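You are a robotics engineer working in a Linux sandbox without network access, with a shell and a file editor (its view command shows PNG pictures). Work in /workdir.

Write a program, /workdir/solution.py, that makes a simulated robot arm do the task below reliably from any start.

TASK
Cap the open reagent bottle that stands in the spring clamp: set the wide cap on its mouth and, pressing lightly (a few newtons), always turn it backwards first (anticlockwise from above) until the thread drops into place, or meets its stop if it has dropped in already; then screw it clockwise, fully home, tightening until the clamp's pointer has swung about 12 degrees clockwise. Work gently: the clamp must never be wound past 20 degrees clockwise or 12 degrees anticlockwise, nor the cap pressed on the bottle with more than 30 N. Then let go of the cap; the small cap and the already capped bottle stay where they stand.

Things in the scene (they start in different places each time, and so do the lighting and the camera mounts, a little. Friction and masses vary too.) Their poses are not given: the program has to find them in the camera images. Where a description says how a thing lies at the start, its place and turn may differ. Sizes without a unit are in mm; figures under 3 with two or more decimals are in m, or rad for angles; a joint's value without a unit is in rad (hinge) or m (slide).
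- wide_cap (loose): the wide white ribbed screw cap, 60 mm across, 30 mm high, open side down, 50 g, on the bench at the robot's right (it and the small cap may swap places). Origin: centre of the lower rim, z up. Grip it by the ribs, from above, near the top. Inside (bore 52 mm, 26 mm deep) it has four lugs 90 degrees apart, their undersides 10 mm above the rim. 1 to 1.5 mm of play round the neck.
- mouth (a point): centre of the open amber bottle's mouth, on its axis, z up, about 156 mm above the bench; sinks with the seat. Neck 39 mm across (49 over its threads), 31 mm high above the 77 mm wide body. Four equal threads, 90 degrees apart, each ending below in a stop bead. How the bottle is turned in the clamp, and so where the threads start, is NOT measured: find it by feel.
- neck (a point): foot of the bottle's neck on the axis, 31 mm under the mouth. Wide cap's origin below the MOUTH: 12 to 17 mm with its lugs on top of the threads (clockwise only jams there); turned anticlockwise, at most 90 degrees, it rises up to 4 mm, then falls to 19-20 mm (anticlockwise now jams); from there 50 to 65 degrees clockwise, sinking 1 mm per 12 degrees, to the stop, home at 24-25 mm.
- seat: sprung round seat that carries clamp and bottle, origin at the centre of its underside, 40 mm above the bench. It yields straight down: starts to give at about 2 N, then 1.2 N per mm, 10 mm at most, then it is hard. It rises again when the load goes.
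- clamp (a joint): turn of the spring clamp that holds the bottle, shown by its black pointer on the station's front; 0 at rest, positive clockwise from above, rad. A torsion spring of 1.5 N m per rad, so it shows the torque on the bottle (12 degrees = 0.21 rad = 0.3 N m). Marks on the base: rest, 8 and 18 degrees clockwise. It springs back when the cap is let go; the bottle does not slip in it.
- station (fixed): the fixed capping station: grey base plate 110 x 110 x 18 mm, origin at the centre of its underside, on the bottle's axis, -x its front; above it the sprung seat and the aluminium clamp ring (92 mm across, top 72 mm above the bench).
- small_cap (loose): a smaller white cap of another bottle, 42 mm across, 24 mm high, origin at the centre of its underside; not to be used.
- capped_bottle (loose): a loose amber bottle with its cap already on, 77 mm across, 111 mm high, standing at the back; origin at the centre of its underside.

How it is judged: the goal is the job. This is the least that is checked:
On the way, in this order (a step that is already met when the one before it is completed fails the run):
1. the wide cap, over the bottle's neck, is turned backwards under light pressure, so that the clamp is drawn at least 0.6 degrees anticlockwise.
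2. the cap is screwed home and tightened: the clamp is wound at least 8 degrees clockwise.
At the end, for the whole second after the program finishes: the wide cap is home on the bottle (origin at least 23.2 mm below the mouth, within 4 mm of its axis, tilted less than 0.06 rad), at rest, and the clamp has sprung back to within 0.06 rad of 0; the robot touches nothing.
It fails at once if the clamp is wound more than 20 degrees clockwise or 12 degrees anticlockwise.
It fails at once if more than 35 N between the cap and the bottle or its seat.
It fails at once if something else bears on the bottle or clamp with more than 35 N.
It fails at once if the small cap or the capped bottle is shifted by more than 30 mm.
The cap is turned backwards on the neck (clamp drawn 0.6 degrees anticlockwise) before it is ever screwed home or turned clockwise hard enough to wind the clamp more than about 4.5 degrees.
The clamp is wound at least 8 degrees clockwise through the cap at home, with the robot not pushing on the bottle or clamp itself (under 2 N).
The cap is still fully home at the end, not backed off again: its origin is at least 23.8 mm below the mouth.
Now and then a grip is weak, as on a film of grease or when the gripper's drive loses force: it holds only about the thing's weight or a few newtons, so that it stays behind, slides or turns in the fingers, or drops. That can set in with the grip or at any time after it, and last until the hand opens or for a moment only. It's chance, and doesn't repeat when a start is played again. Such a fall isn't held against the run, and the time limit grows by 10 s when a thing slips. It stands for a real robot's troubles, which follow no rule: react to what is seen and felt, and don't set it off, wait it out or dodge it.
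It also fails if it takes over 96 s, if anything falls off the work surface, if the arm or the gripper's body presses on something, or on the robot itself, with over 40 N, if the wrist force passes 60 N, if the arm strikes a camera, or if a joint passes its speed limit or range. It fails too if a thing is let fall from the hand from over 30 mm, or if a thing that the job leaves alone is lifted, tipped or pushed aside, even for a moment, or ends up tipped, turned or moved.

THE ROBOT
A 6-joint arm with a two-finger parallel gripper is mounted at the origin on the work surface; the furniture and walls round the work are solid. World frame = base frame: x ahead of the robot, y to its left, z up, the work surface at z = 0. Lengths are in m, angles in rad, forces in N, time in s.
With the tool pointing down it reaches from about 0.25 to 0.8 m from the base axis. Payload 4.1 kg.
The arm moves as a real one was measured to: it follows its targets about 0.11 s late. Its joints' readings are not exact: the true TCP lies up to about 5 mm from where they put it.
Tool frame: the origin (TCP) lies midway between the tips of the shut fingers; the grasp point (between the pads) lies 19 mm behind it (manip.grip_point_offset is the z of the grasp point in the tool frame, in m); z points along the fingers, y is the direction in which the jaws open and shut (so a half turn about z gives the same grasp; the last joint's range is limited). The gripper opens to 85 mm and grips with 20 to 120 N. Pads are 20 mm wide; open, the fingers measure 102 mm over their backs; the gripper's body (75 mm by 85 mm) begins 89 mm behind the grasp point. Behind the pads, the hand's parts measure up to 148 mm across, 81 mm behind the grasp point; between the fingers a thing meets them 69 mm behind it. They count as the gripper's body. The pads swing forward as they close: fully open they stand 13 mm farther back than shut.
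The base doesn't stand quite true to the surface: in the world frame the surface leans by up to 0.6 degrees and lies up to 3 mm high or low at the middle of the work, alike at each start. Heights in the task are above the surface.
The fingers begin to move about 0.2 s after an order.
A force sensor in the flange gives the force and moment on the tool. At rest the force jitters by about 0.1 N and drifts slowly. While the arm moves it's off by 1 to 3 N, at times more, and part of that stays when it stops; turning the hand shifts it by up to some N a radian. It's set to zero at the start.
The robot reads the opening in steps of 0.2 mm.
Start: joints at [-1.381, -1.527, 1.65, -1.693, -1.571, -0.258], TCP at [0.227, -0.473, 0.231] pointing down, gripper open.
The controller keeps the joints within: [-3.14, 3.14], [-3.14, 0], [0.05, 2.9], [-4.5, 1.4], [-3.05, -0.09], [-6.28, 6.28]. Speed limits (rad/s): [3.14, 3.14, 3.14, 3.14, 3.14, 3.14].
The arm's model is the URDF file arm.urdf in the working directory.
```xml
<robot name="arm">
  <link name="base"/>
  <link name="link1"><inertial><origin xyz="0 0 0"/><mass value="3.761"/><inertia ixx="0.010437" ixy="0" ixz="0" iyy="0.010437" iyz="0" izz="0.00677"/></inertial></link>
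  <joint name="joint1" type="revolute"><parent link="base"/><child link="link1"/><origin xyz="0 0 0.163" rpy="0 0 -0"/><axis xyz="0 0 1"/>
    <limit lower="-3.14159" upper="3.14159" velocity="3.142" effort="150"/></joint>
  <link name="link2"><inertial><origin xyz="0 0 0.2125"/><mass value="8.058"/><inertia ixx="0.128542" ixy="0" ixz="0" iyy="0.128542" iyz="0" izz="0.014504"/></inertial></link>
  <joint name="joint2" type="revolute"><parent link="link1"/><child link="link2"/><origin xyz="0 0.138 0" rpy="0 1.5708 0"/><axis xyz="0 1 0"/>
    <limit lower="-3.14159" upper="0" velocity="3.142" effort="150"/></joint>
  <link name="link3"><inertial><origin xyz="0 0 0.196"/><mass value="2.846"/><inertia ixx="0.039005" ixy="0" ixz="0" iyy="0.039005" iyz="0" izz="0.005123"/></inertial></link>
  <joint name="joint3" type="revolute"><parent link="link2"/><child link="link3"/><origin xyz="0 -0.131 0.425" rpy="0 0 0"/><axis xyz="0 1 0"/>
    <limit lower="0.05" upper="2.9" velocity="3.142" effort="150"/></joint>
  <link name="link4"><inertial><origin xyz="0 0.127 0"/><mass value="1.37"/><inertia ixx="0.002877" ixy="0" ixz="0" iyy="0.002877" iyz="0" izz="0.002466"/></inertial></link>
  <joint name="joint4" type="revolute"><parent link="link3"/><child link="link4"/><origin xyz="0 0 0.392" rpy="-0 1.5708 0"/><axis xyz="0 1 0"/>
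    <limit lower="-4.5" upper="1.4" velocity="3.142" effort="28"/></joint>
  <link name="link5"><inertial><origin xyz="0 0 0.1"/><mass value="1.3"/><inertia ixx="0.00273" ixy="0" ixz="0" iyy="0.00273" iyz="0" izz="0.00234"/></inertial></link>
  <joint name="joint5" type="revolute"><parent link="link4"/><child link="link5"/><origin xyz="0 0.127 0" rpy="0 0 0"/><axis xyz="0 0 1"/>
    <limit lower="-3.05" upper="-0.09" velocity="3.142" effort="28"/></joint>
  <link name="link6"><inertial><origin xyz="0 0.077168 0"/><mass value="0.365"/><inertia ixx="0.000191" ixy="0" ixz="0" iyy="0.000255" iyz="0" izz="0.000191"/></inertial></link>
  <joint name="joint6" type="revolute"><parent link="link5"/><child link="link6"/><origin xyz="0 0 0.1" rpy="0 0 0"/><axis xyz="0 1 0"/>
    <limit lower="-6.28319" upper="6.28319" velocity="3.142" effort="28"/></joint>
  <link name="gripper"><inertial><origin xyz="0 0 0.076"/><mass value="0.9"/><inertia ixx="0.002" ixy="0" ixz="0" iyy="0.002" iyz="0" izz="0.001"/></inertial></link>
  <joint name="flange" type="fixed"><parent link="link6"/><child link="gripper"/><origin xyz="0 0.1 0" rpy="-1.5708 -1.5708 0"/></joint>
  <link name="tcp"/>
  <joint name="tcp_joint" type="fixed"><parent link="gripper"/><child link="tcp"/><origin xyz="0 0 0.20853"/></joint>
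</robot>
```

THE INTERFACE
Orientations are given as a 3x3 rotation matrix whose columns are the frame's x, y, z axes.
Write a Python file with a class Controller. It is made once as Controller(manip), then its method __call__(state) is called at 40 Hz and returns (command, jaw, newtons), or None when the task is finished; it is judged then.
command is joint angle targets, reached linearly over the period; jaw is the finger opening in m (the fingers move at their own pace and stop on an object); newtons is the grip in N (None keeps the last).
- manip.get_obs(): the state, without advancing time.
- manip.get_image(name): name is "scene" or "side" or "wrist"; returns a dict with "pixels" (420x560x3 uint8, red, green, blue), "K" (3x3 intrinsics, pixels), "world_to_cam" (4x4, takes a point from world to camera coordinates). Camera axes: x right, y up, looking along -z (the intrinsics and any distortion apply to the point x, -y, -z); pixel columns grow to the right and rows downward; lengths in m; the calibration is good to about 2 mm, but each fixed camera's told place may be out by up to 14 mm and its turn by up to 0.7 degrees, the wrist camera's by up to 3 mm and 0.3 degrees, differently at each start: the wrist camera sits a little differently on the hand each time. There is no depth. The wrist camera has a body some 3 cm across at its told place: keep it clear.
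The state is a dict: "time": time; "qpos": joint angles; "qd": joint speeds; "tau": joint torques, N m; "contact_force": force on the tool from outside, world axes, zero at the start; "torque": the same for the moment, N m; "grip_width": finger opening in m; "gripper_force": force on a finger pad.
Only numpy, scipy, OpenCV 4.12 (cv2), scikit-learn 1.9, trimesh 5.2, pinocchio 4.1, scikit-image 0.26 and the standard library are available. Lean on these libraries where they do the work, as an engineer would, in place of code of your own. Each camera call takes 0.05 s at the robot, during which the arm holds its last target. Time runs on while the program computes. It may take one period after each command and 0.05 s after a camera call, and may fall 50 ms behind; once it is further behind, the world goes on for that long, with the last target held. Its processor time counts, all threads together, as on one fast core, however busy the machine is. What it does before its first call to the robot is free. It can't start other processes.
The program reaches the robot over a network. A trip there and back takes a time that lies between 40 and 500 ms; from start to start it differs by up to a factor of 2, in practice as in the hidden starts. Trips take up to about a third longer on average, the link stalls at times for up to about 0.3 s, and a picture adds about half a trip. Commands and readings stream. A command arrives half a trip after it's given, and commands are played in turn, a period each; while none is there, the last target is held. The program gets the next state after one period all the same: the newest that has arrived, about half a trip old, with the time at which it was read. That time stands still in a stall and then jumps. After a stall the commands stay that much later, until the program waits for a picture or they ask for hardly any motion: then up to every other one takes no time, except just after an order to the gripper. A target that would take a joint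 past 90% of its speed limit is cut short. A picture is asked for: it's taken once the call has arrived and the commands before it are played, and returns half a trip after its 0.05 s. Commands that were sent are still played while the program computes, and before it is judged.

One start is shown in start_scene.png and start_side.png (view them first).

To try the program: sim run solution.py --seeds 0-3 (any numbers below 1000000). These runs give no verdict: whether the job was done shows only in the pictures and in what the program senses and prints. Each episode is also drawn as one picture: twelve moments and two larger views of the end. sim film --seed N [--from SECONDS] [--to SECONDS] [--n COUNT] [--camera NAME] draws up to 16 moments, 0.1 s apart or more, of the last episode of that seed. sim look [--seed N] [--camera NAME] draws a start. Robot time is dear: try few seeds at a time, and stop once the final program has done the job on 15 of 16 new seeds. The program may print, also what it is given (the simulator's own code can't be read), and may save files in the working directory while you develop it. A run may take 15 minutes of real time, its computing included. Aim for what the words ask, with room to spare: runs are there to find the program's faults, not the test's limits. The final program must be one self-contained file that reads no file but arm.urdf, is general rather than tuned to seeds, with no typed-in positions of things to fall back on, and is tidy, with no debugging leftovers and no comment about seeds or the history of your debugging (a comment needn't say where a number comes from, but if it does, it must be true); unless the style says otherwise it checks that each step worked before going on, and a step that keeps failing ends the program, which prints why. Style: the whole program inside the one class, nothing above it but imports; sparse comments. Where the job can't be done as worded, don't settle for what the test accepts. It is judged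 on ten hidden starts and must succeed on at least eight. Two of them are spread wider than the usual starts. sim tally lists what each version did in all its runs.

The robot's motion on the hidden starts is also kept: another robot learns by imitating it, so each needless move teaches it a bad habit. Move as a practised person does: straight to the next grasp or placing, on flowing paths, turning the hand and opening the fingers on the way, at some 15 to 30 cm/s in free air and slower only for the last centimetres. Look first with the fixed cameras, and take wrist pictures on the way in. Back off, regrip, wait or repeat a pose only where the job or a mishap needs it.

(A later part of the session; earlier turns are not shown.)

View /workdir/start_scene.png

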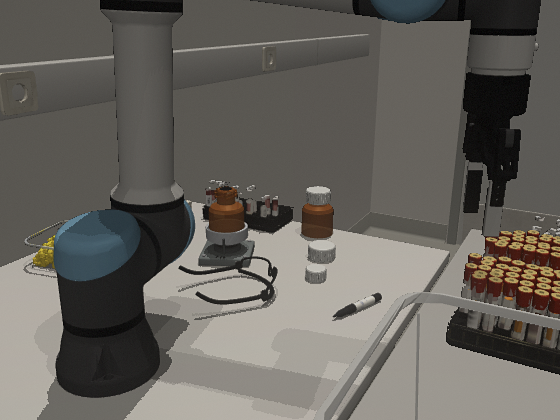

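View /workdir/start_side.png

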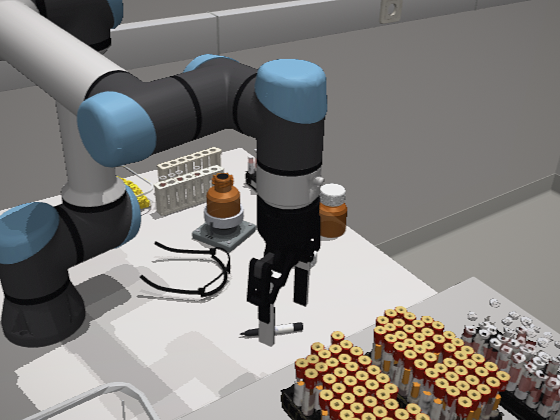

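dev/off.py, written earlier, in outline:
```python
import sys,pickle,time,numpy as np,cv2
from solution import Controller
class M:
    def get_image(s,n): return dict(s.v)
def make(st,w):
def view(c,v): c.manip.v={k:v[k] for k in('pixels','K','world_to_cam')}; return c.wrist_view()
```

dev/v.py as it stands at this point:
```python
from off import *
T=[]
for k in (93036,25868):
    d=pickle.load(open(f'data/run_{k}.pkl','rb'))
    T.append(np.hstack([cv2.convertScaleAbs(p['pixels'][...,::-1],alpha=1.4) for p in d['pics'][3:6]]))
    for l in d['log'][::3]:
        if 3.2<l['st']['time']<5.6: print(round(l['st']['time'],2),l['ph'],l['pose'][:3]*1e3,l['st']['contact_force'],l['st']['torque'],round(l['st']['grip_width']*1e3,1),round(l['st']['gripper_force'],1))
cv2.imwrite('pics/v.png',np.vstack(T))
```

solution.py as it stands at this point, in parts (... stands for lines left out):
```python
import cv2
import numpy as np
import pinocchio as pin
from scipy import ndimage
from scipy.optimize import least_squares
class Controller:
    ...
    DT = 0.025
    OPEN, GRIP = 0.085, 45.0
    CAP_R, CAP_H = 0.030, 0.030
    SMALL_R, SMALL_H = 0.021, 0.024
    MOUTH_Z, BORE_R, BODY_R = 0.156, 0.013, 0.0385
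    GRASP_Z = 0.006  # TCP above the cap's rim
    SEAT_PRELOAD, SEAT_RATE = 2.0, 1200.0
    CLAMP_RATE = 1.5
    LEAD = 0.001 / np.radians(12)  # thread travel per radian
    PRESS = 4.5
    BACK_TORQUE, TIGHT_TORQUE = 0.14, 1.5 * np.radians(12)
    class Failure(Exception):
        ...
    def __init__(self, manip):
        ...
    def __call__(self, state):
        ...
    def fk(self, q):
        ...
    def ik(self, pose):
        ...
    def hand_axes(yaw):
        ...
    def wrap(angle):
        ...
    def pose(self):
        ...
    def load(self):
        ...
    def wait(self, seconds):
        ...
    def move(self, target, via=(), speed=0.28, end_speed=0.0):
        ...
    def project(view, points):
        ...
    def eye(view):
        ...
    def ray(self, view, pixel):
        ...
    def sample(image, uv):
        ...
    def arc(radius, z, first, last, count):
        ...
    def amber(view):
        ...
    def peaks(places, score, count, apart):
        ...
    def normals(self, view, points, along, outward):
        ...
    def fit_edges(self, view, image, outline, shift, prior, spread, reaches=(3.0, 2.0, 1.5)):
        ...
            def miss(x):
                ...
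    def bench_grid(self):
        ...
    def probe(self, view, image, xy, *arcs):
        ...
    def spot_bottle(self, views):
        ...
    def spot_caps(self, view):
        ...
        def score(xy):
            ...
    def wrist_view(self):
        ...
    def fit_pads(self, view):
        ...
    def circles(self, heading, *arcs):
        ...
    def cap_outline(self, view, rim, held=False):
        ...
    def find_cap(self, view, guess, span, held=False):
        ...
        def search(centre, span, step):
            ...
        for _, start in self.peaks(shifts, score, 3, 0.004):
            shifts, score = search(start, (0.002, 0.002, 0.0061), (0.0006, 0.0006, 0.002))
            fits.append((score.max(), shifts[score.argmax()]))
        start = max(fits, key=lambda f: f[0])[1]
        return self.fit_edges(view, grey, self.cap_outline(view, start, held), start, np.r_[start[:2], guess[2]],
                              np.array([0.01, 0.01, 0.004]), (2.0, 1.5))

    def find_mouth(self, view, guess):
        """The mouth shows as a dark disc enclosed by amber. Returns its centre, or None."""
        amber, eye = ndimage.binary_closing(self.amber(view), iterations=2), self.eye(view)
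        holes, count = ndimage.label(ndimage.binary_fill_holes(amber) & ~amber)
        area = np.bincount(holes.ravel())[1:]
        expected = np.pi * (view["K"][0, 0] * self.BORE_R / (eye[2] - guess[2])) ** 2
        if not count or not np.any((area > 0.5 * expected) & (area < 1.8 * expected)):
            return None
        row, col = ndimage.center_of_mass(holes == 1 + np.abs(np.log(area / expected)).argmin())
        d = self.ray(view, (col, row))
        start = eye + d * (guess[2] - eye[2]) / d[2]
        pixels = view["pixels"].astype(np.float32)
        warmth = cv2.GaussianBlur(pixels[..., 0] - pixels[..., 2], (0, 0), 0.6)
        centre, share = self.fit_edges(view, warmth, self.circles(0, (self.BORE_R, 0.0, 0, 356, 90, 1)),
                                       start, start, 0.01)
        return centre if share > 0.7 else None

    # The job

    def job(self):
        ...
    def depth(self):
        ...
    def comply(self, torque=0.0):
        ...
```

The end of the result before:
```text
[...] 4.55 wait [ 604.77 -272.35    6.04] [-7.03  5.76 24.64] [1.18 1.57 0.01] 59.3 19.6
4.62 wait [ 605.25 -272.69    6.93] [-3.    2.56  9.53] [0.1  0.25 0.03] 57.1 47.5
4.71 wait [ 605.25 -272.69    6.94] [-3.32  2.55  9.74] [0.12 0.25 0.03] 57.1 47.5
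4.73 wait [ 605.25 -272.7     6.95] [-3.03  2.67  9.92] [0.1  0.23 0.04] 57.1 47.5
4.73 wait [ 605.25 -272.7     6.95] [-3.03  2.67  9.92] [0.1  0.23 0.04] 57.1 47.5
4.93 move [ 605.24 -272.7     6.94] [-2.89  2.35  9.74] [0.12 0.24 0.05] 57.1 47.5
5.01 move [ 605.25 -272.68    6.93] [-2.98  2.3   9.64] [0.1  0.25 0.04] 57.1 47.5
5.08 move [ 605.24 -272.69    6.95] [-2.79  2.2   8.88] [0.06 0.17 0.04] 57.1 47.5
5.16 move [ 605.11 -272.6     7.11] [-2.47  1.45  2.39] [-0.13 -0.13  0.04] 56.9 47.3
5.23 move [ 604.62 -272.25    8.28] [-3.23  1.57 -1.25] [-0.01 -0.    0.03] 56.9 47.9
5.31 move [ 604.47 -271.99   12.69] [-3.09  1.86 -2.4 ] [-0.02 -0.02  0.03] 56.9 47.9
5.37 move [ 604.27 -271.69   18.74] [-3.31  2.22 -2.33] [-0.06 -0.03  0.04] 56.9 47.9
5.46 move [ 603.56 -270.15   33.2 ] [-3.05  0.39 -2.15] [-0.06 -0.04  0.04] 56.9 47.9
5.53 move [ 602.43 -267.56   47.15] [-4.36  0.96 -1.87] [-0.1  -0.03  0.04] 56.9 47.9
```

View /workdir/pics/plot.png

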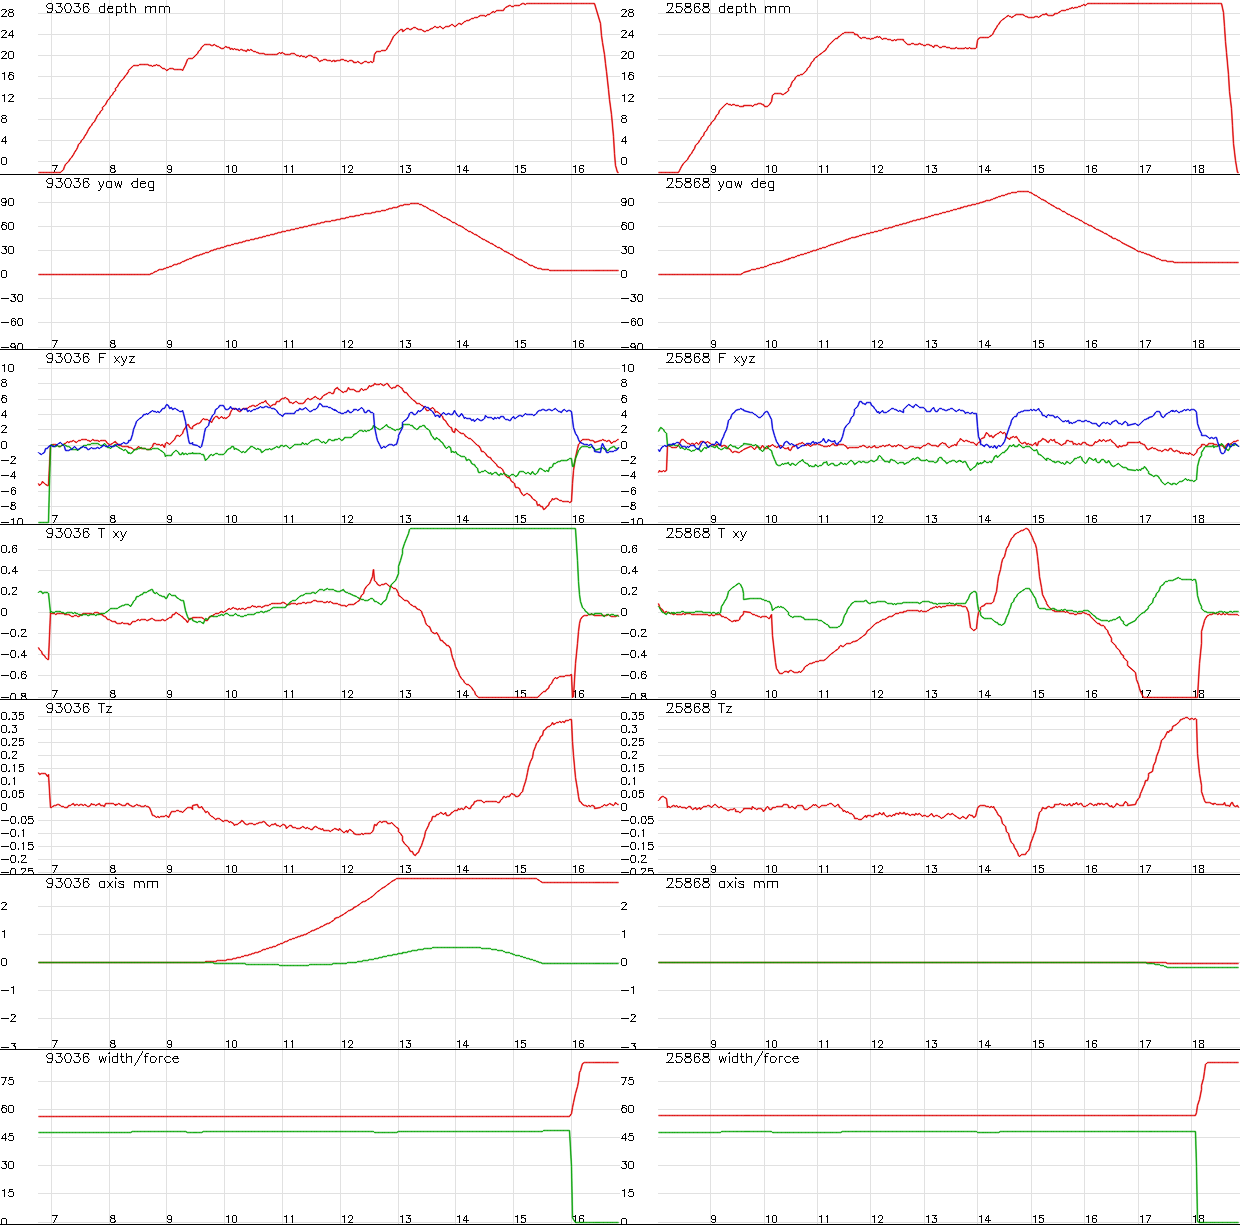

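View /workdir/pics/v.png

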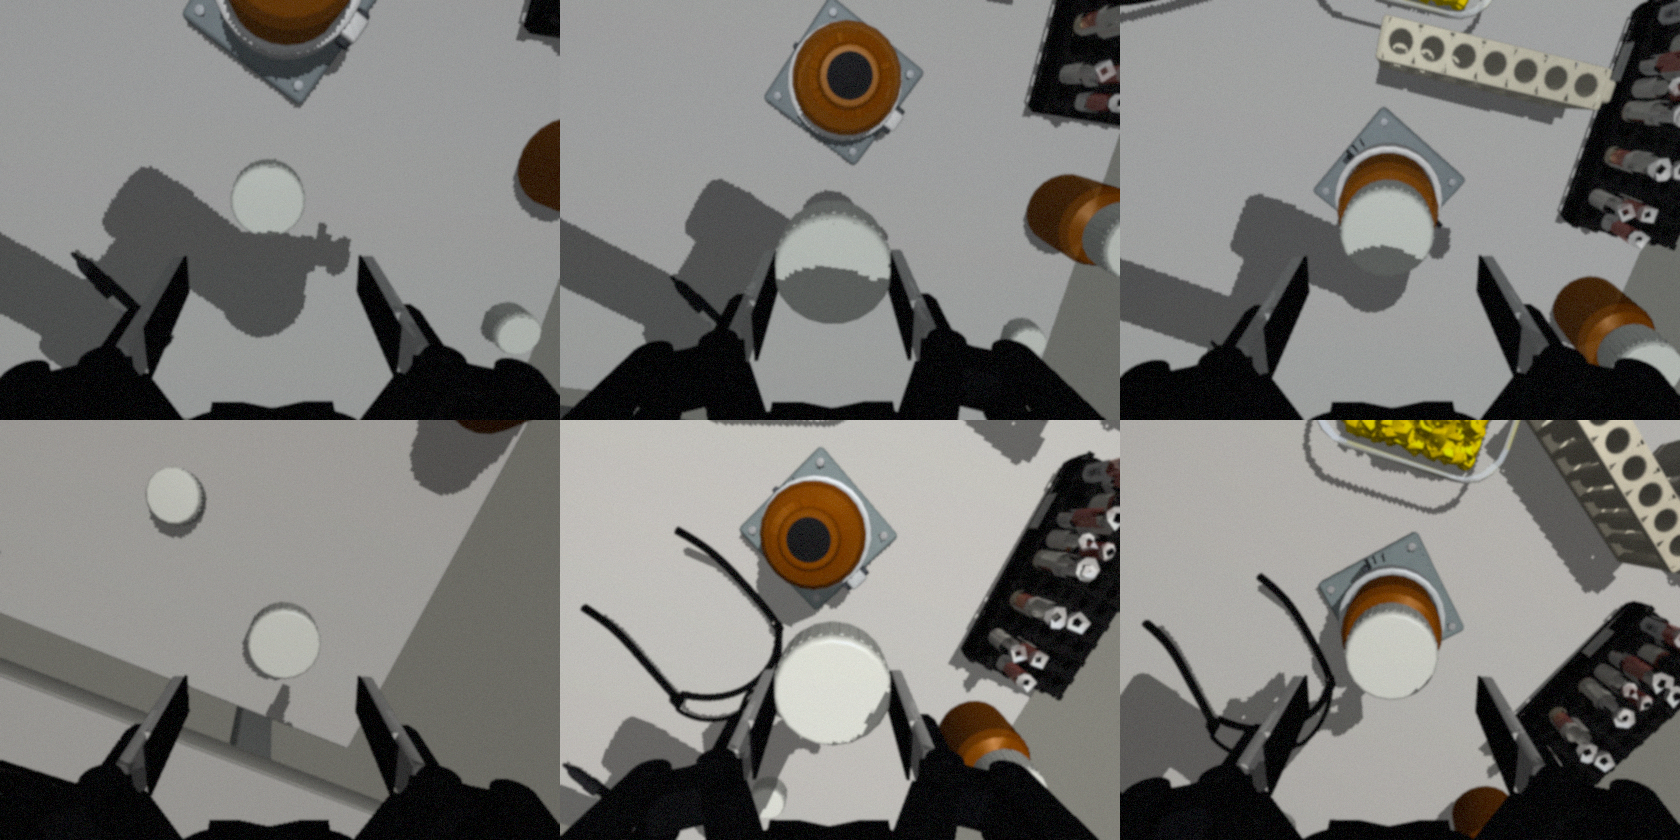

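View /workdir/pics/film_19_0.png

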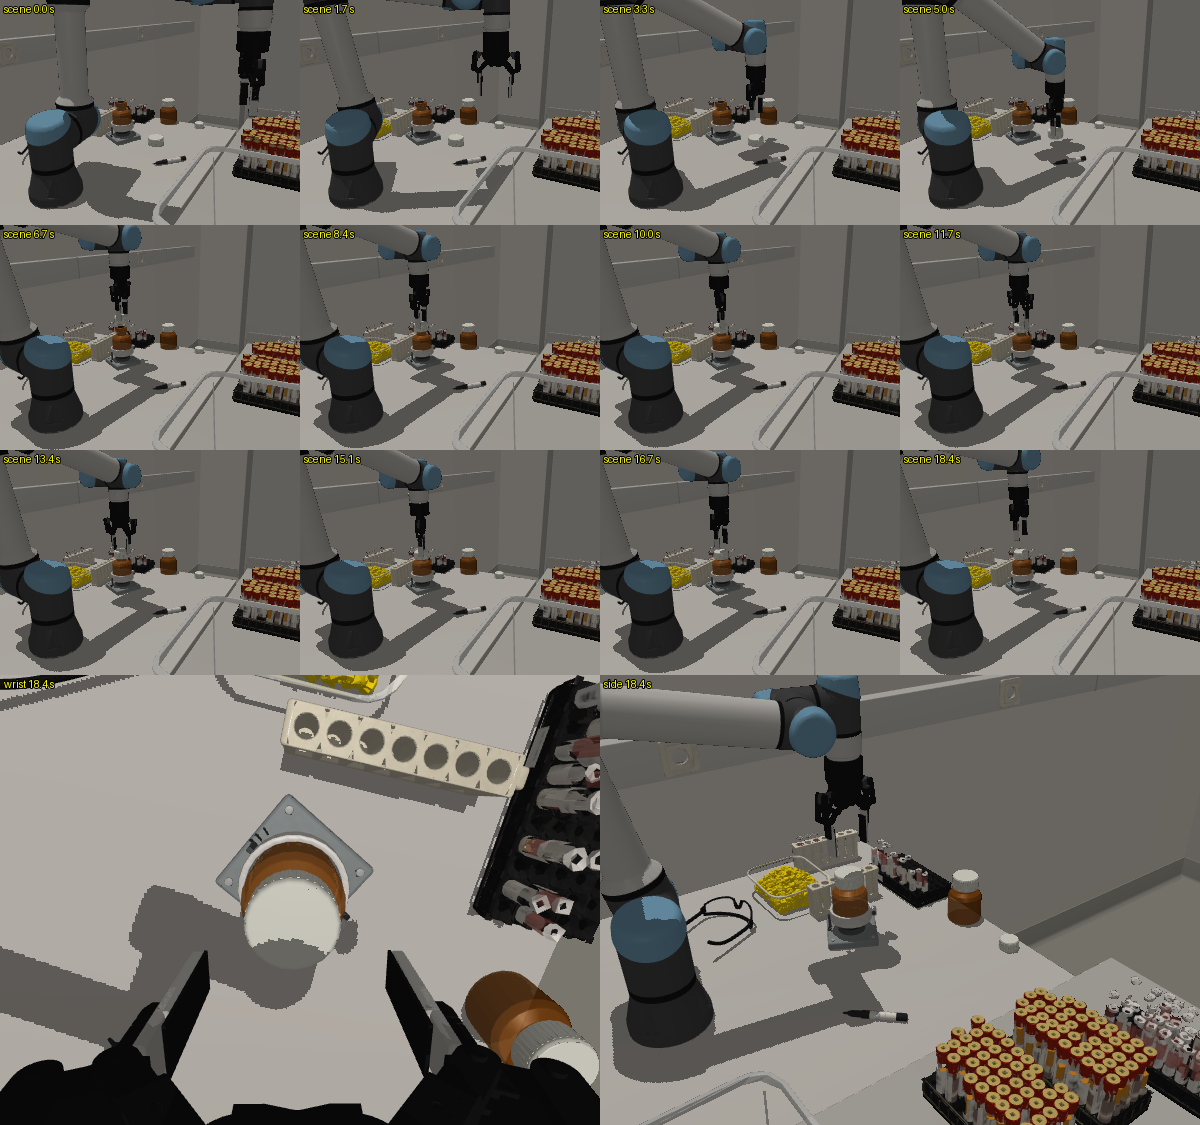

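```bash
cd /workdir; cat > dev/v.py <<'E'
from off import *
T=[]
for k in (93036,25868):
    d=pickle.load(open(f'data/run_{k}.pkl','rb'));P=d['pics'];c=make(P[2]['st'],P[2])
    v=view(c,P[4]);h=v['hand'];p,s=c.find_cap(v,h[:3,3]-[0,0,.006],(.005,.005,0),True)
    a=draw(c,v,c.cap_outline(v,p,True)[0]+p,75,5)
    v=view(c,P[5]);p,s=c.find_cap(v,np.r_[v['hand'][:2,3],.131],(.005,.005,0));print(p*1e3,s)
    T.append(np.hstack([a,draw(c,v,c.cap_outline(v,p)[0]+p,75,5)]))
    for l in d['log'][::7]:
        if l['st']['time']<3.2: print(round(l['st']['time'],2),l['pose'][3].round(2),l['st']['qpos'][5].round(2),l['st']['contact_force'],l['st']['torque'].round(3)*10)
cv2.imwrite('pics/v.png',np.vstack(T))
d=pickle.load(open(f'data/p1_93036.pkl','rb'))
for st,q in d['log'][::12]: print(round(st['time'],2),st['qpos'][[0,5]],st['contact_force'],st['torque']*10)
E
python dev/v.py
```

View /workdir/pics/v.png

```text
[420.88  48.35 124.37] 0.54
0.0 -1.12 -0.26 [0. 0. 0.] [-0.   -0.01  0.01]
0.68 -1.12 -0.26 [-0.37 -0.03  0.17] [-0.31  0.25  0.09]
0.85 -1.09 -0.28 [-0.31 -0.99  0.19] [-0.62  0.21 -0.14]
1.02 -0.98 -0.37 [ 0.12  0.   -0.35] [-1.    0.93  0.02]
1.2 -0.74 -0.55 [-2.19  0.5  -0.83] [-0.68  1.28  0.06]
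1.38 -0.44 -0.78 [-5.34  0.15 -1.55] [-0.54  2.    0.25]
1.55 -0.13 -1.0 [-7.04 -1.39 -0.09] [-0.68  2.34  0.51]
1.73 0.18 -1.2 [-7.98 -3.06 -0.67] [-1.34  3.01  0.79]
1.9 0.48 -1.41 [-8.36 -6.79 -0.02] [-2.28  2.99  0.87]
2.08 0.79 -1.6 [-9.04 -8.5   0.03] [-2.93  3.23  1.01]
2.25 1.1 -1.8 [ -8.05 -10.56   1.27] [-3.49  2.96  1.36]
2.42 1.4 -2.0 [ -6.59 -11.38  -0.39] [-3.    1.72  1.37]
2.6 1.61 -2.16 [ -5.75 -13.29  -0.94] [-3.74  1.43  1.44]
2.95 1.71 -2.25 [ -4.82 -13.45   0.17] [-4.71  1.74  1.26]
3.13 1.71 -2.25 [ -5.04 -14.05   1.01] [-5.13  1.5   1.29]
[418.31 104.8  120.72] 0.65
0.0 -1.12 -0.26 [0. 0. 0.] [-0.    0.02  0.01]
0.89 -1.12 -0.26 [ 0.08 -0.04  0.27] [ 0.2  -0.05  0.22]
1.07 -1.1 -0.28 [-0.91 -1.39  0.76] [-0.44  0.61  0.11]
1.23 -0.99 -0.36 [-1.85 -0.85  0.23] [-0.47  0.97 -0.22]
1.43 -0.72 -0.55 [-0.02 -1.23 -1.25] [-0.32  0.53  0.09]
1.6 -0.4 -0.77 [ 0.16  1.96 -0.38] [-0.21 -0.02 -0.37]
1.77 -0.08 -1.0 [-0.45  0.97  0.26] [-0.14  0.09 -0.11]
1.95 0.24 -1.24 [-2.21  2.05 -0.42] [-0.07 -0.24 -0.11]
2.12 0.56 -1.47 [-1.34  2.43 -0.13] [-0.15  0.06  0.06]
2.3 0.89 -1.71 [-0.92  2.07  0.27] [-0.03 -0.35 -0.03]
2.48 1.21 -1.96 [-3.16  1.52 -0.38] [-0.   -0.17 -0.04]
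2.66 1.54 -2.22 [-3.64  2.45 -0.17] [ 0.22 -1.13  0.3 ]
2.83 1.8 -2.44 [-3.32  2.73 -1.5 ] [ 0.51 -1.13  0.26]
3.0 1.94 -2.56 [-2.87  1.12  0.48] [ 0.14 -0.57  0.32]
0.0 [-1.38 -0.26] [0. 0. 0.] [-0.   -0.01  0.01]
0.72 [-1.38 -0.26] [-0.46 -0.03 -0.49] [-0.18  0.34 -0.03]
1.05 [-1.35 -0.33] [-1.48 -0.77 -0.47] [-1.11  0.72  0.04]
1.34 [-1.24 -0.52] [-3.99 -0.45 -1.6 ] [-0.86  1.43  0.21]
1.64 [-1.04 -0.77] [-5.24 -1.56  1.65] [-0.62  1.93  0.43]
1.94 [-0.79 -0.99] [-6.77 -3.67 -0.7 ] [-0.74  2.56  0.79]
2.25 [-0.6  -1.13] [-8.69 -5.94  0.46] [-1.7   2.69  1.02]
2.55 [-0.54 -1.17] [-8.77 -7.18 -0.39] [-2.25  2.97  0.95]
2.85 [-0.54 -1.18] [-8.87 -8.01  1.36] [-2.58  2.92  0.91]
3.15 [-0.54 -1.18] [-8.53 -6.78 -1.46] [-2.29  3.2   0.94]
3.6 [-0.54 -1.18] [-9.81 -6.6   0.08] [-2.29  3.4   1.08]
4.03 [-0.54 -1.18] [-9.76 -6.38 -0.13] [-2.37  3.27  1.08]
4.34 [-0.54 -1.18] [-9.64 -7.6  -1.94] [-2.62  3.39  1.09]
4.64 [-0.54 -1.18] [-8.42 -7.52  0.2 ] [-2.77  3.18  1.  ]
4.94 [-0.54 -1.18] [-8.92 -6.95 -0.61] [-2.63  3.23  1.09]
5.24 [-0.52 -1.29] [-8.52 -8.99 -0.48] [-3.18  2.94  1.06]
5.53 [-0.48 -1.52] [ -8.4  -10.93   0.73] [-3.8   2.64  1.13]
5.84 [-0.42 -1.79] [ -5.98 -12.7   -0.29] [-3.96  2.48  1.49]
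6.14 [-0.4  -1.92] [ -6.24 -12.84   0.05] [-4.28  2.06  1.34]
6.58 [-0.39 -1.93] [ -5.61 -12.96  -0.02] [-4.57  2.03  1.28]
7.03 [-0.39 -1.94] [ -5.66 -13.9   -0.79] [-4.69  2.02  1.35]
7.33 [-0.39 -2.08] [ -5.36 -13.92  -0.5 ] [-4.75  1.86  1.49]
7.63 [-0.39 -2.4 ] [ -3.39 -14.28  -0.26] [-5.02  1.17  1.38]
7.92 [-0.39 -2.73] [ -0.67 -14.27  -0.16] [-5.22  0.22  1.23]
8.23 [-0.39 -2.91] [  0.43 -14.6    0.58] [-5.14 -0.07  1.11]
8.53 [-0.39 -2.92] [  0.8  -13.87   0.04] [-4.9  -0.17  1.18]
8.83 [-0.39 -2.78] [ -0.53 -14.48  -0.34] [-5.    0.13  1.19]
9.13 [-0.39 -2.45] [ -2.57 -14.53   0.29] [-4.86  0.9   1.37]
9.43 [-0.39 -2.11] [ -5.34 -13.62   0.32] [-4.93  1.89  1.29]
```

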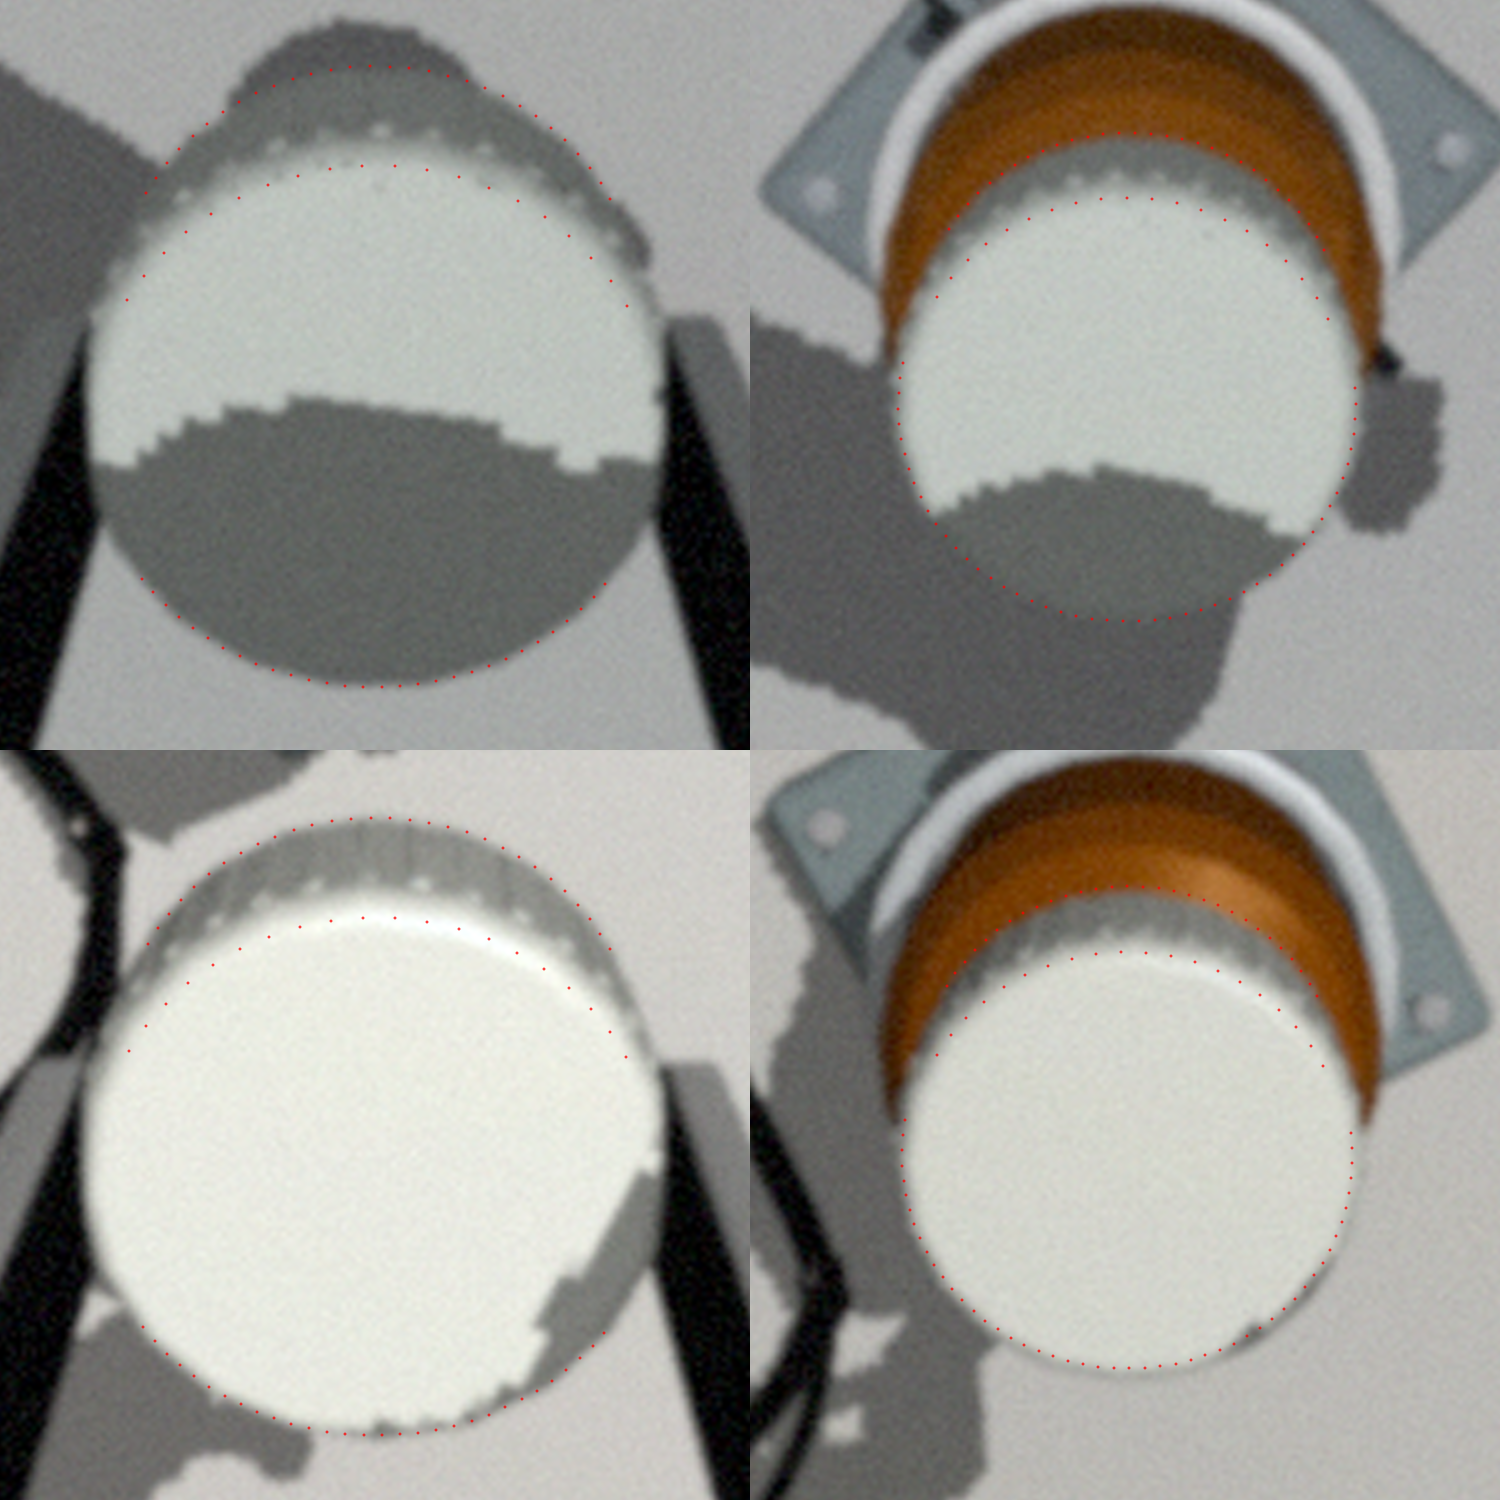

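```bash
cd /workdir; cat > dev/calib.py <<'E'
exec(open('/workdir/dev/logged.py').read()); L=Controller
class Controller(L):
    def shot(s,p):
        yield from s.move(p); yield from s.wait(.2); s.wrist_view()
    def job(self):
        self.q = np.array(self.state["qpos"], float)
        hand = self.fk(self.q)
        self.goal = np.r_[hand[:3, 3], np.arctan2(hand[1, 0], hand[0, 0])]
        scene, side = self.manip.get_image("scene"), self.manip.get_image("side")
        self.wrist_view()
        m = self.spot_bottle([scene, side]); xy = self.spot_caps(scene)[0][1]
        yield from self.move([*xy, 0.125, -.5], via=[[*xy, self.goal[2]]])
        rim,_=self.find_cap(self.wrist_view(), np.r_[xy, 0], (0.06, 0.06, 0)); xy=rim[:2]
        for y in (-.5,1.1,2.7): yield from self.shot([*xy,.012,y])
        for y in (2.7,1.1): yield from self.shot([*xy,.125,y])
        yield from self.move([*xy,.2,1.1])
        u=lambda y:np.array([np.cos(y),np.sin(y)])
        for y,o,z in ((1.1,.085,.196),(1.1,0,.196),(2.7,.085,.196),(2.7,0,.23),(-.4,.085,.196),(-.4,0,.196)): yield from self.shot([*(m[:2]-o*u(y)),z,y])
E
sim run dev/calib.py --seeds 1,6 | grep -v drawn; ls data | grep run
```

```text
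seed 1: ran (20.82 s, 0.11 s of it while the program computed)
  peaks (forces smoothed over 0.04 s; joint_speed as a share of its limit): {'wrist_N': 1.27, 'joint_speed': 0.59}
  printed:
    id 131
seed 6: ran (21.46 s, 0.07 s of it while the program computed)
  peaks (forces smoothed over 0.04 s; joint_speed as a share of its limit): {'wrist_N': 2.47, 'joint_speed': 0.59}
  printed:
    id 13410
2 run
run_131.pkl
run_13410.pkl
run_25868.pkl
run_93036.pkl
```

```bash
cd /workdir; for k in 131 13410; do mv data/run_$k.pkl data/cal_$k.pkl; done; cat > dev/v.py <<'E'
from off import *
T=[]
for k in (131,13410):
    d=pickle.load(open(f'data/cal_{k}.pkl','rb'));P=d['pics']
    T+=[cv2.resize(cv2.convertScaleAbs(p['pixels'][...,::-1],alpha=1.3),None,fx=.8,fy=.8,interpolation=cv2.INTER_AREA) for p in P[3:15]]
    L=d['log'];Y=np.array([l['pose'][3] for l in L]);W=np.array([np.r_[l['st']['contact_force'],l['st']['torque']*10] for l in L])
    A=np.c_[np.cos(Y),np.sin(Y),np.ones_like(Y)];c=np.linalg.lstsq(A,W,rcond=None)[0];print(c,(W-A@c).std(0))
    hs=cv2.cvtColor(P[9]['pixels'],cv2.COLOR_RGB2HSV);print(hs[100,240:320:3].T)
cv2.imwrite('pics/v.png',np.vstack([np.hstack(T[i:i+4]) for i in range(0,24,4)]))
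E
python dev/v.py
```

View /workdir/pics/v.png

```text
[[ 4.88  1.01  0.14  0.1  -0.22  0.54]
 [-0.8   4.76  0.01  0.27  0.05  0.65]
 [-2.84  4.25 -0.05  0.13  0.2   0.37]] [0.6  0.56 0.65 0.34 0.38 0.11]
[[ 15  11 176   0   4   5   4  11  14  15 178   3   9   8  10  15  14  14  12  13  13  13  15  13  13  13  15]
 [209 142  62  73  64  95  56  62  88  64  85  67  85  83 162 213 196 198 208 212 212 193 195 187 167 164  26]
 [ 95  52  29  35  32  35  32  33  32  32  39  38  39  37  82 102  99  80  92  94  95  94  93  94  81  81 117]]
[[-2.82  3.12  0.03  0.9   0.88  0.27]
 [-3.   -2.93 -0.07 -0.78  0.76 -1.59]
 [-2.06 -3.98  0.24 -1.28  0.74 -1.49]] [0.64 0.61 0.63 0.42 0.43 0.15]
[[ 14  14  14  15  15  15  15  14  16  15  16  14  14  15  15  15  16  16  15  14  12   9  84  90 105 105 115]
 [233 230 218 255 255 248 255 249 255 255 249 255 243 255 255 242 245 255 239 236 203  47  11   7  13  31  35]
 [ 80  83  83  81  82  77  80  79  82  75  81  81  82  80  81  80  80  79  79  66  59  76 117 116  81  33  44]]
```

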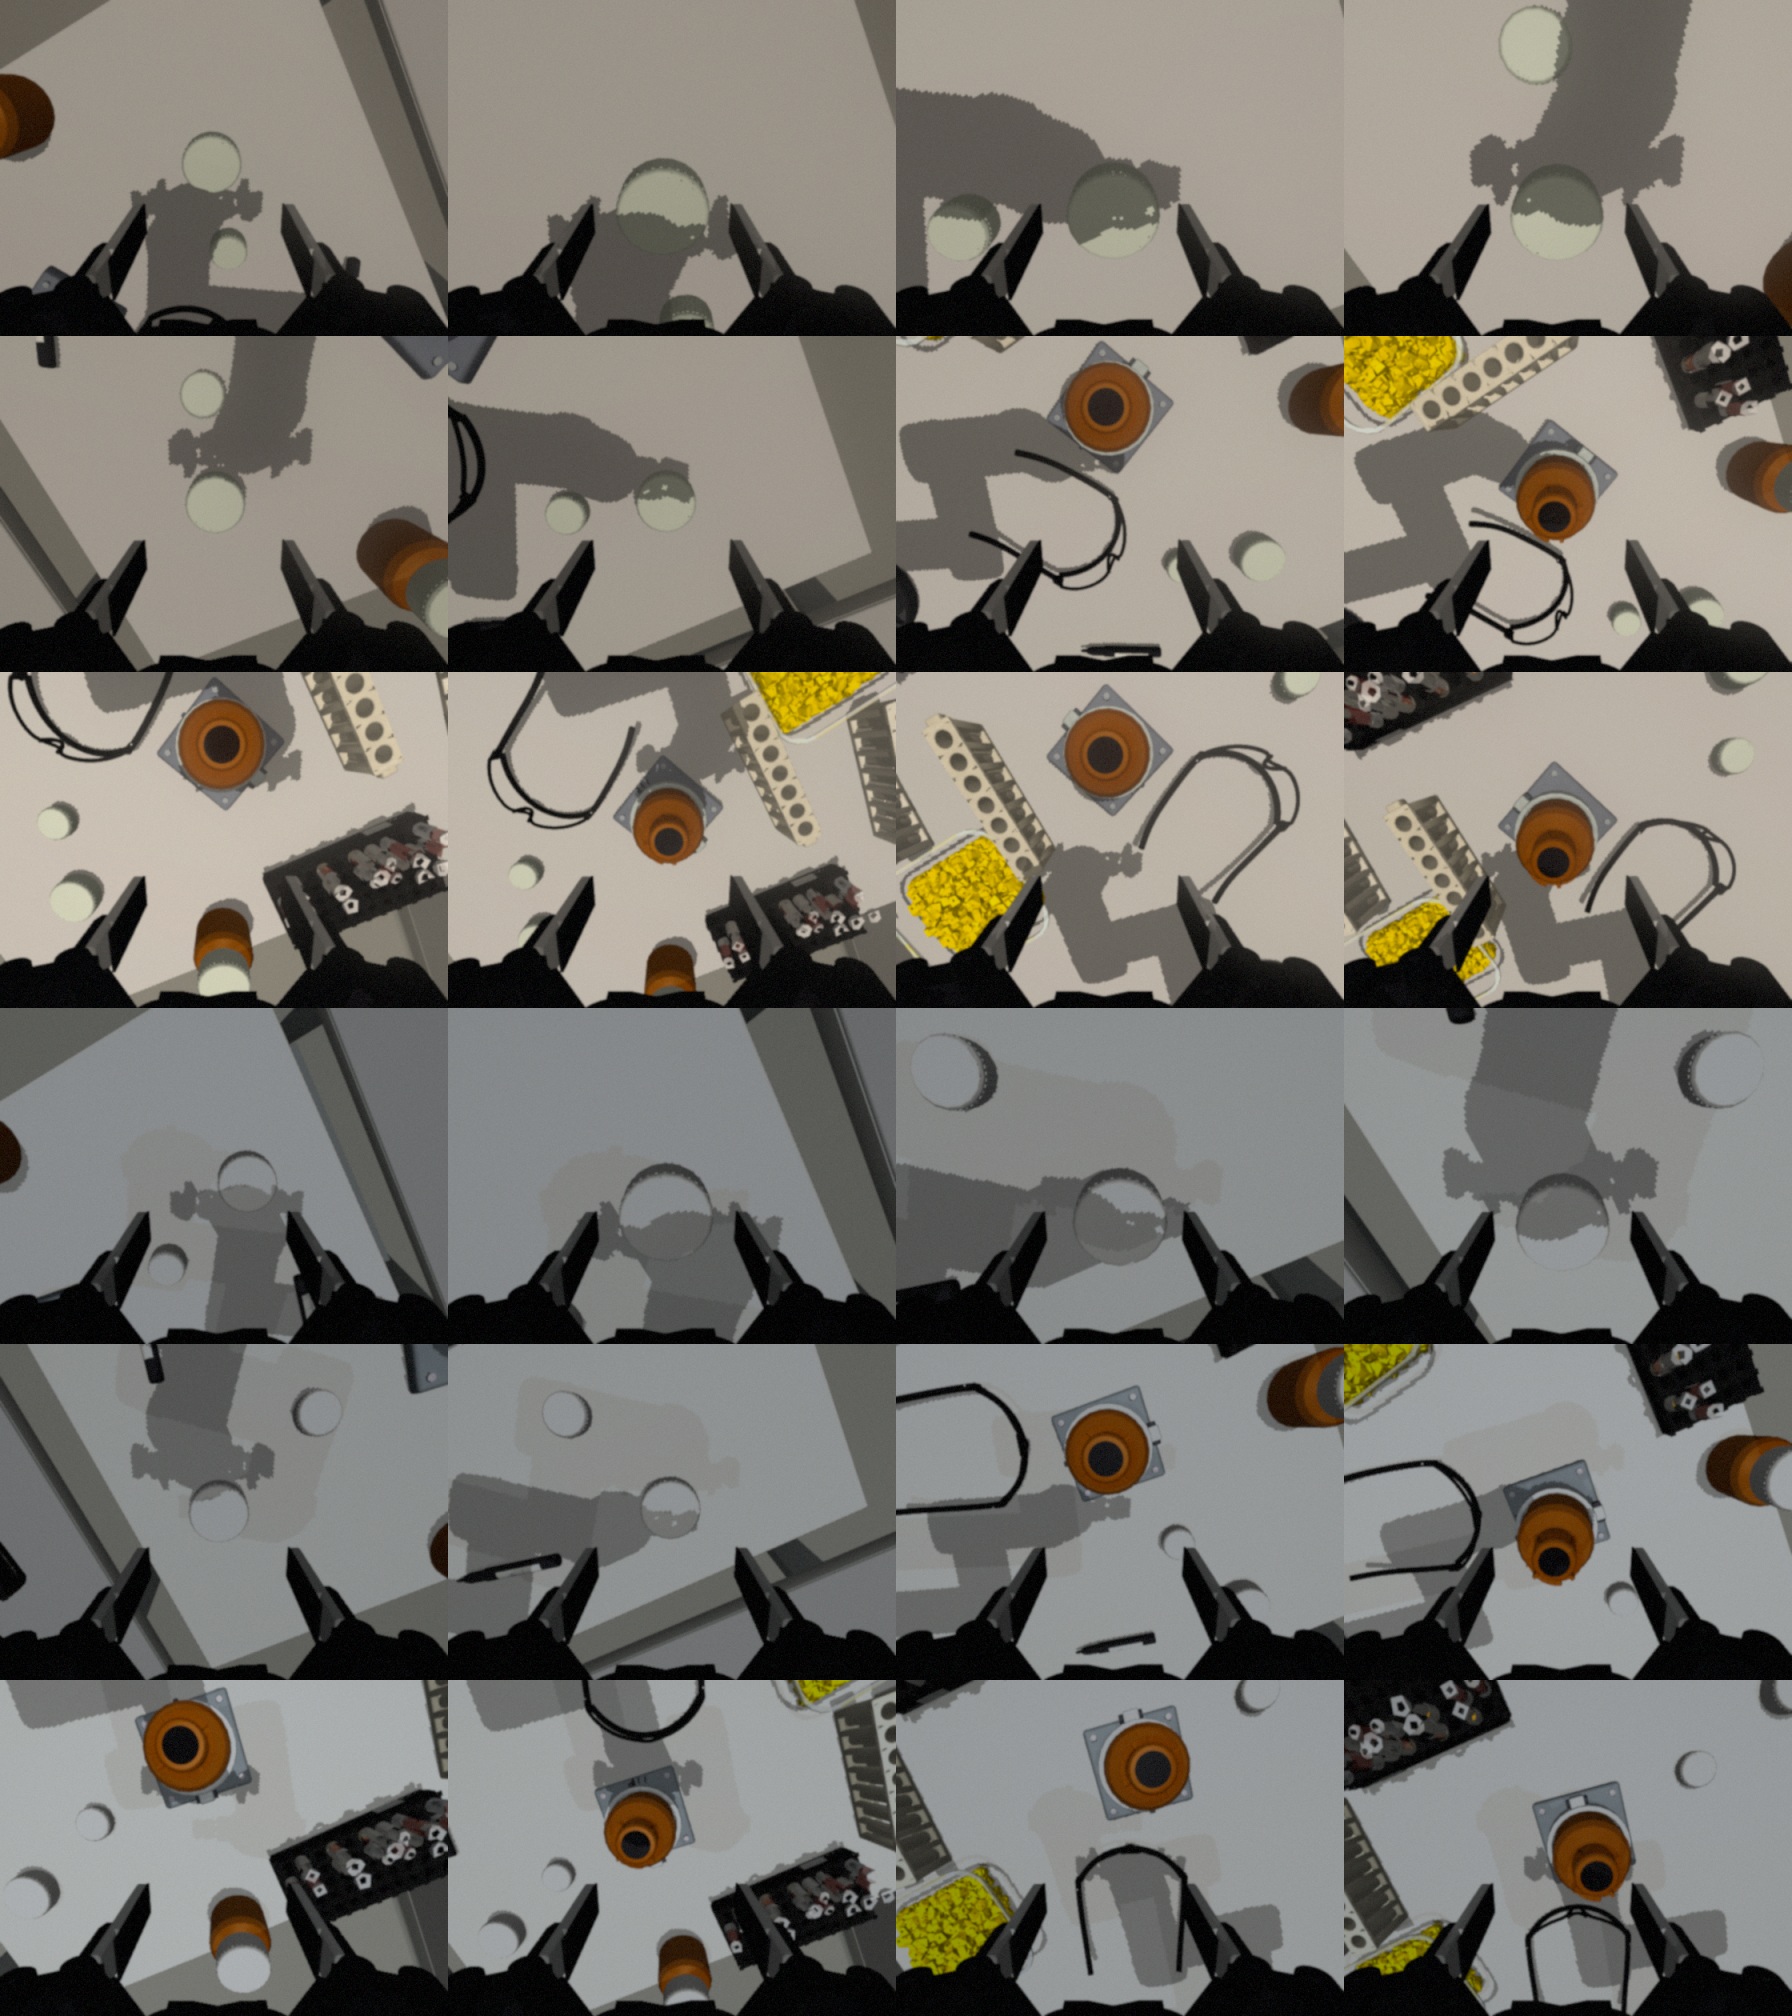

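```bash
cd /workdir; python - <<'E'
s=open('solution.py').read()
a=s.index('    def find_mouth');b=s.index('    # The job')
s=s[:a]+'''    def find_mouth(self, view, guess):
        """The mouth shows as a dark disc in an amber ring. Returns its centre, or None."""
        pixels = view["pixels"].astype(np.float32)
        warmth = cv2.GaussianBlur(pixels[..., 0] - pixels[..., 2], (0, 0), 0.7)
        places = guess + np.mgrid[-0.09:0.09:0.002, -0.09:0.09:0.002, 0:1].reshape(3, -1).T
        ring, disc = (self.sample(warmth, self.project(view, places[:, None] + self.arc(r, 0, 0, 330, 12)))
                      for r in (self.BORE_R + 0.0035, self.BORE_R - 0.0035))
        contrast = ring.min(1) - disc.max(1)
        start = places[contrast.argmax()]
        centre, share = self.fit_edges(view, warmth, self.circles(0, (self.BORE_R, 0.0, 0, 356, 90, 1)),
                                       start, start, 0.01)
        return centre if contrast.max() > 8 and share > 0.7 else None

'''+s[b:]
open('solution.py','w').write(s)
E
cat > dev/ba.py <<'E'
from off import *
from scipy.optimize import least_squares
import pinocchio as pin
for k in (131,13410):
    P=pickle.load(open(f'data/cal_{k}.pkl','rb'))['pics'];c=make(P[2]['st'],P[2]);print(k,c.mount_error*1e3)
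    g=c.spot_bottle(P[:2]);V=[view(c,p) for p in P[9:15]];M=np.array([c.find_mouth(v,g) for v in V])
    for v,m in zip(V,M): print(m*1e3, v['hand'][:3,:3].T@(m-M.mean(0))*1e3)
    # position, bore scale, mount translation
    def res(x):
        return np.concatenate([c.eye(v)+(m-c.eye(v))*x[3]+v['hand'][:3,:3]@np.r_[x[4:6],0]-x[:3] for v,m in zip(V,M)])*np.tile([1,1,.3],6)*1e3
    r=least_squares(res,np.r_[M.mean(0),1,0,0]);print('true',r.x[:3]*1e3,'bore',r.x[3]*13,'mount',r.x[4:]*1e3,r.fun)
    V=[view(c,p) for p in P[3:9]];xy=V[1]['hand'][:2,3]
    for v in V:
        p,s=c.find_cap(v,np.r_[xy,0],(.01,.01,0));print(p*1e3,s)
E
python dev/ba.py
```

```text
131 [-0.98 -1.1  -0.89]
[430.22  71.05 155.26] [-0.68  0.51  0.09]
[430.42  72.86 155.5 ] [ 1.02 -0.13 -0.15]
[431.03  72.12 155.21] [-0.76  0.61  0.14]
[429.03  72.28 156.13] [ 1.12 -0.1  -0.78]
[428.94  71.54 154.95] [-0.91  0.77  0.4 ]
[430.83  71.5  155.05] [0.85 0.07 0.3 ]
true [429.93  72.03 150.35] bore 13.277657588101079 mount [ 0.75 -0.25] [ 0.33 -0.02  0.01 -0.29  0.21  0.08  0.24  0.25 -0.01 -0.16 -0.36  0.06 -0.19 -0.37 -0.09  0.07  0.29 -0.06]
[ 522.95 -185.95  -10.89] 0.6
[ 523.   -185.81   -8.87] 0.57
[ 524.66 -187.86   -4.15] 0.68
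[ 527.1  -188.04   -9.39] 0.77
[ 526.51 -188.14  -11.94] 0.76
[ 524.75 -187.33   -0.45] 0.7
13410 [ 0.23  1.81 -2.65]
[444.57  23.79 154.48] [-0.58  0.41 -0.68]
[444.38  24.9  153.68] [ 0.32 -0.26  0.12]
[445.5   24.74 153.32] [-0.83  0.66  0.48]
[444.46  24.27 153.33] [-0.09 -0.21  0.47]
[443.3   24.6  154.49] [-1.12  0.36 -0.69]
[444.6  24.7 153.5] [ 0.04 -0.24  0.3 ]
true [444.29  24.42 151.28] bore 13.1402786707764 mount [ 0.86 -0.13] [ 0.36 -0.01  0.22 -0.25  0.29 -0.02  0.15  0.34 -0.13 -0.07 -0.53 -0.23 -0.33 -0.28  0.23  0.14  0.18 -0.07]
[ 513.32 -250.76  -12.93] 0.77
[ 514.41 -250.81   -9.25] 0.62
[ 517.16 -252.45   -4.06] 0.53
[ 517.69 -253.5    -5.66] 0.47
[ 518.31 -253.19  -11.06] 0.73
[ 516.61 -252.95   -3.  ] 0.49
```

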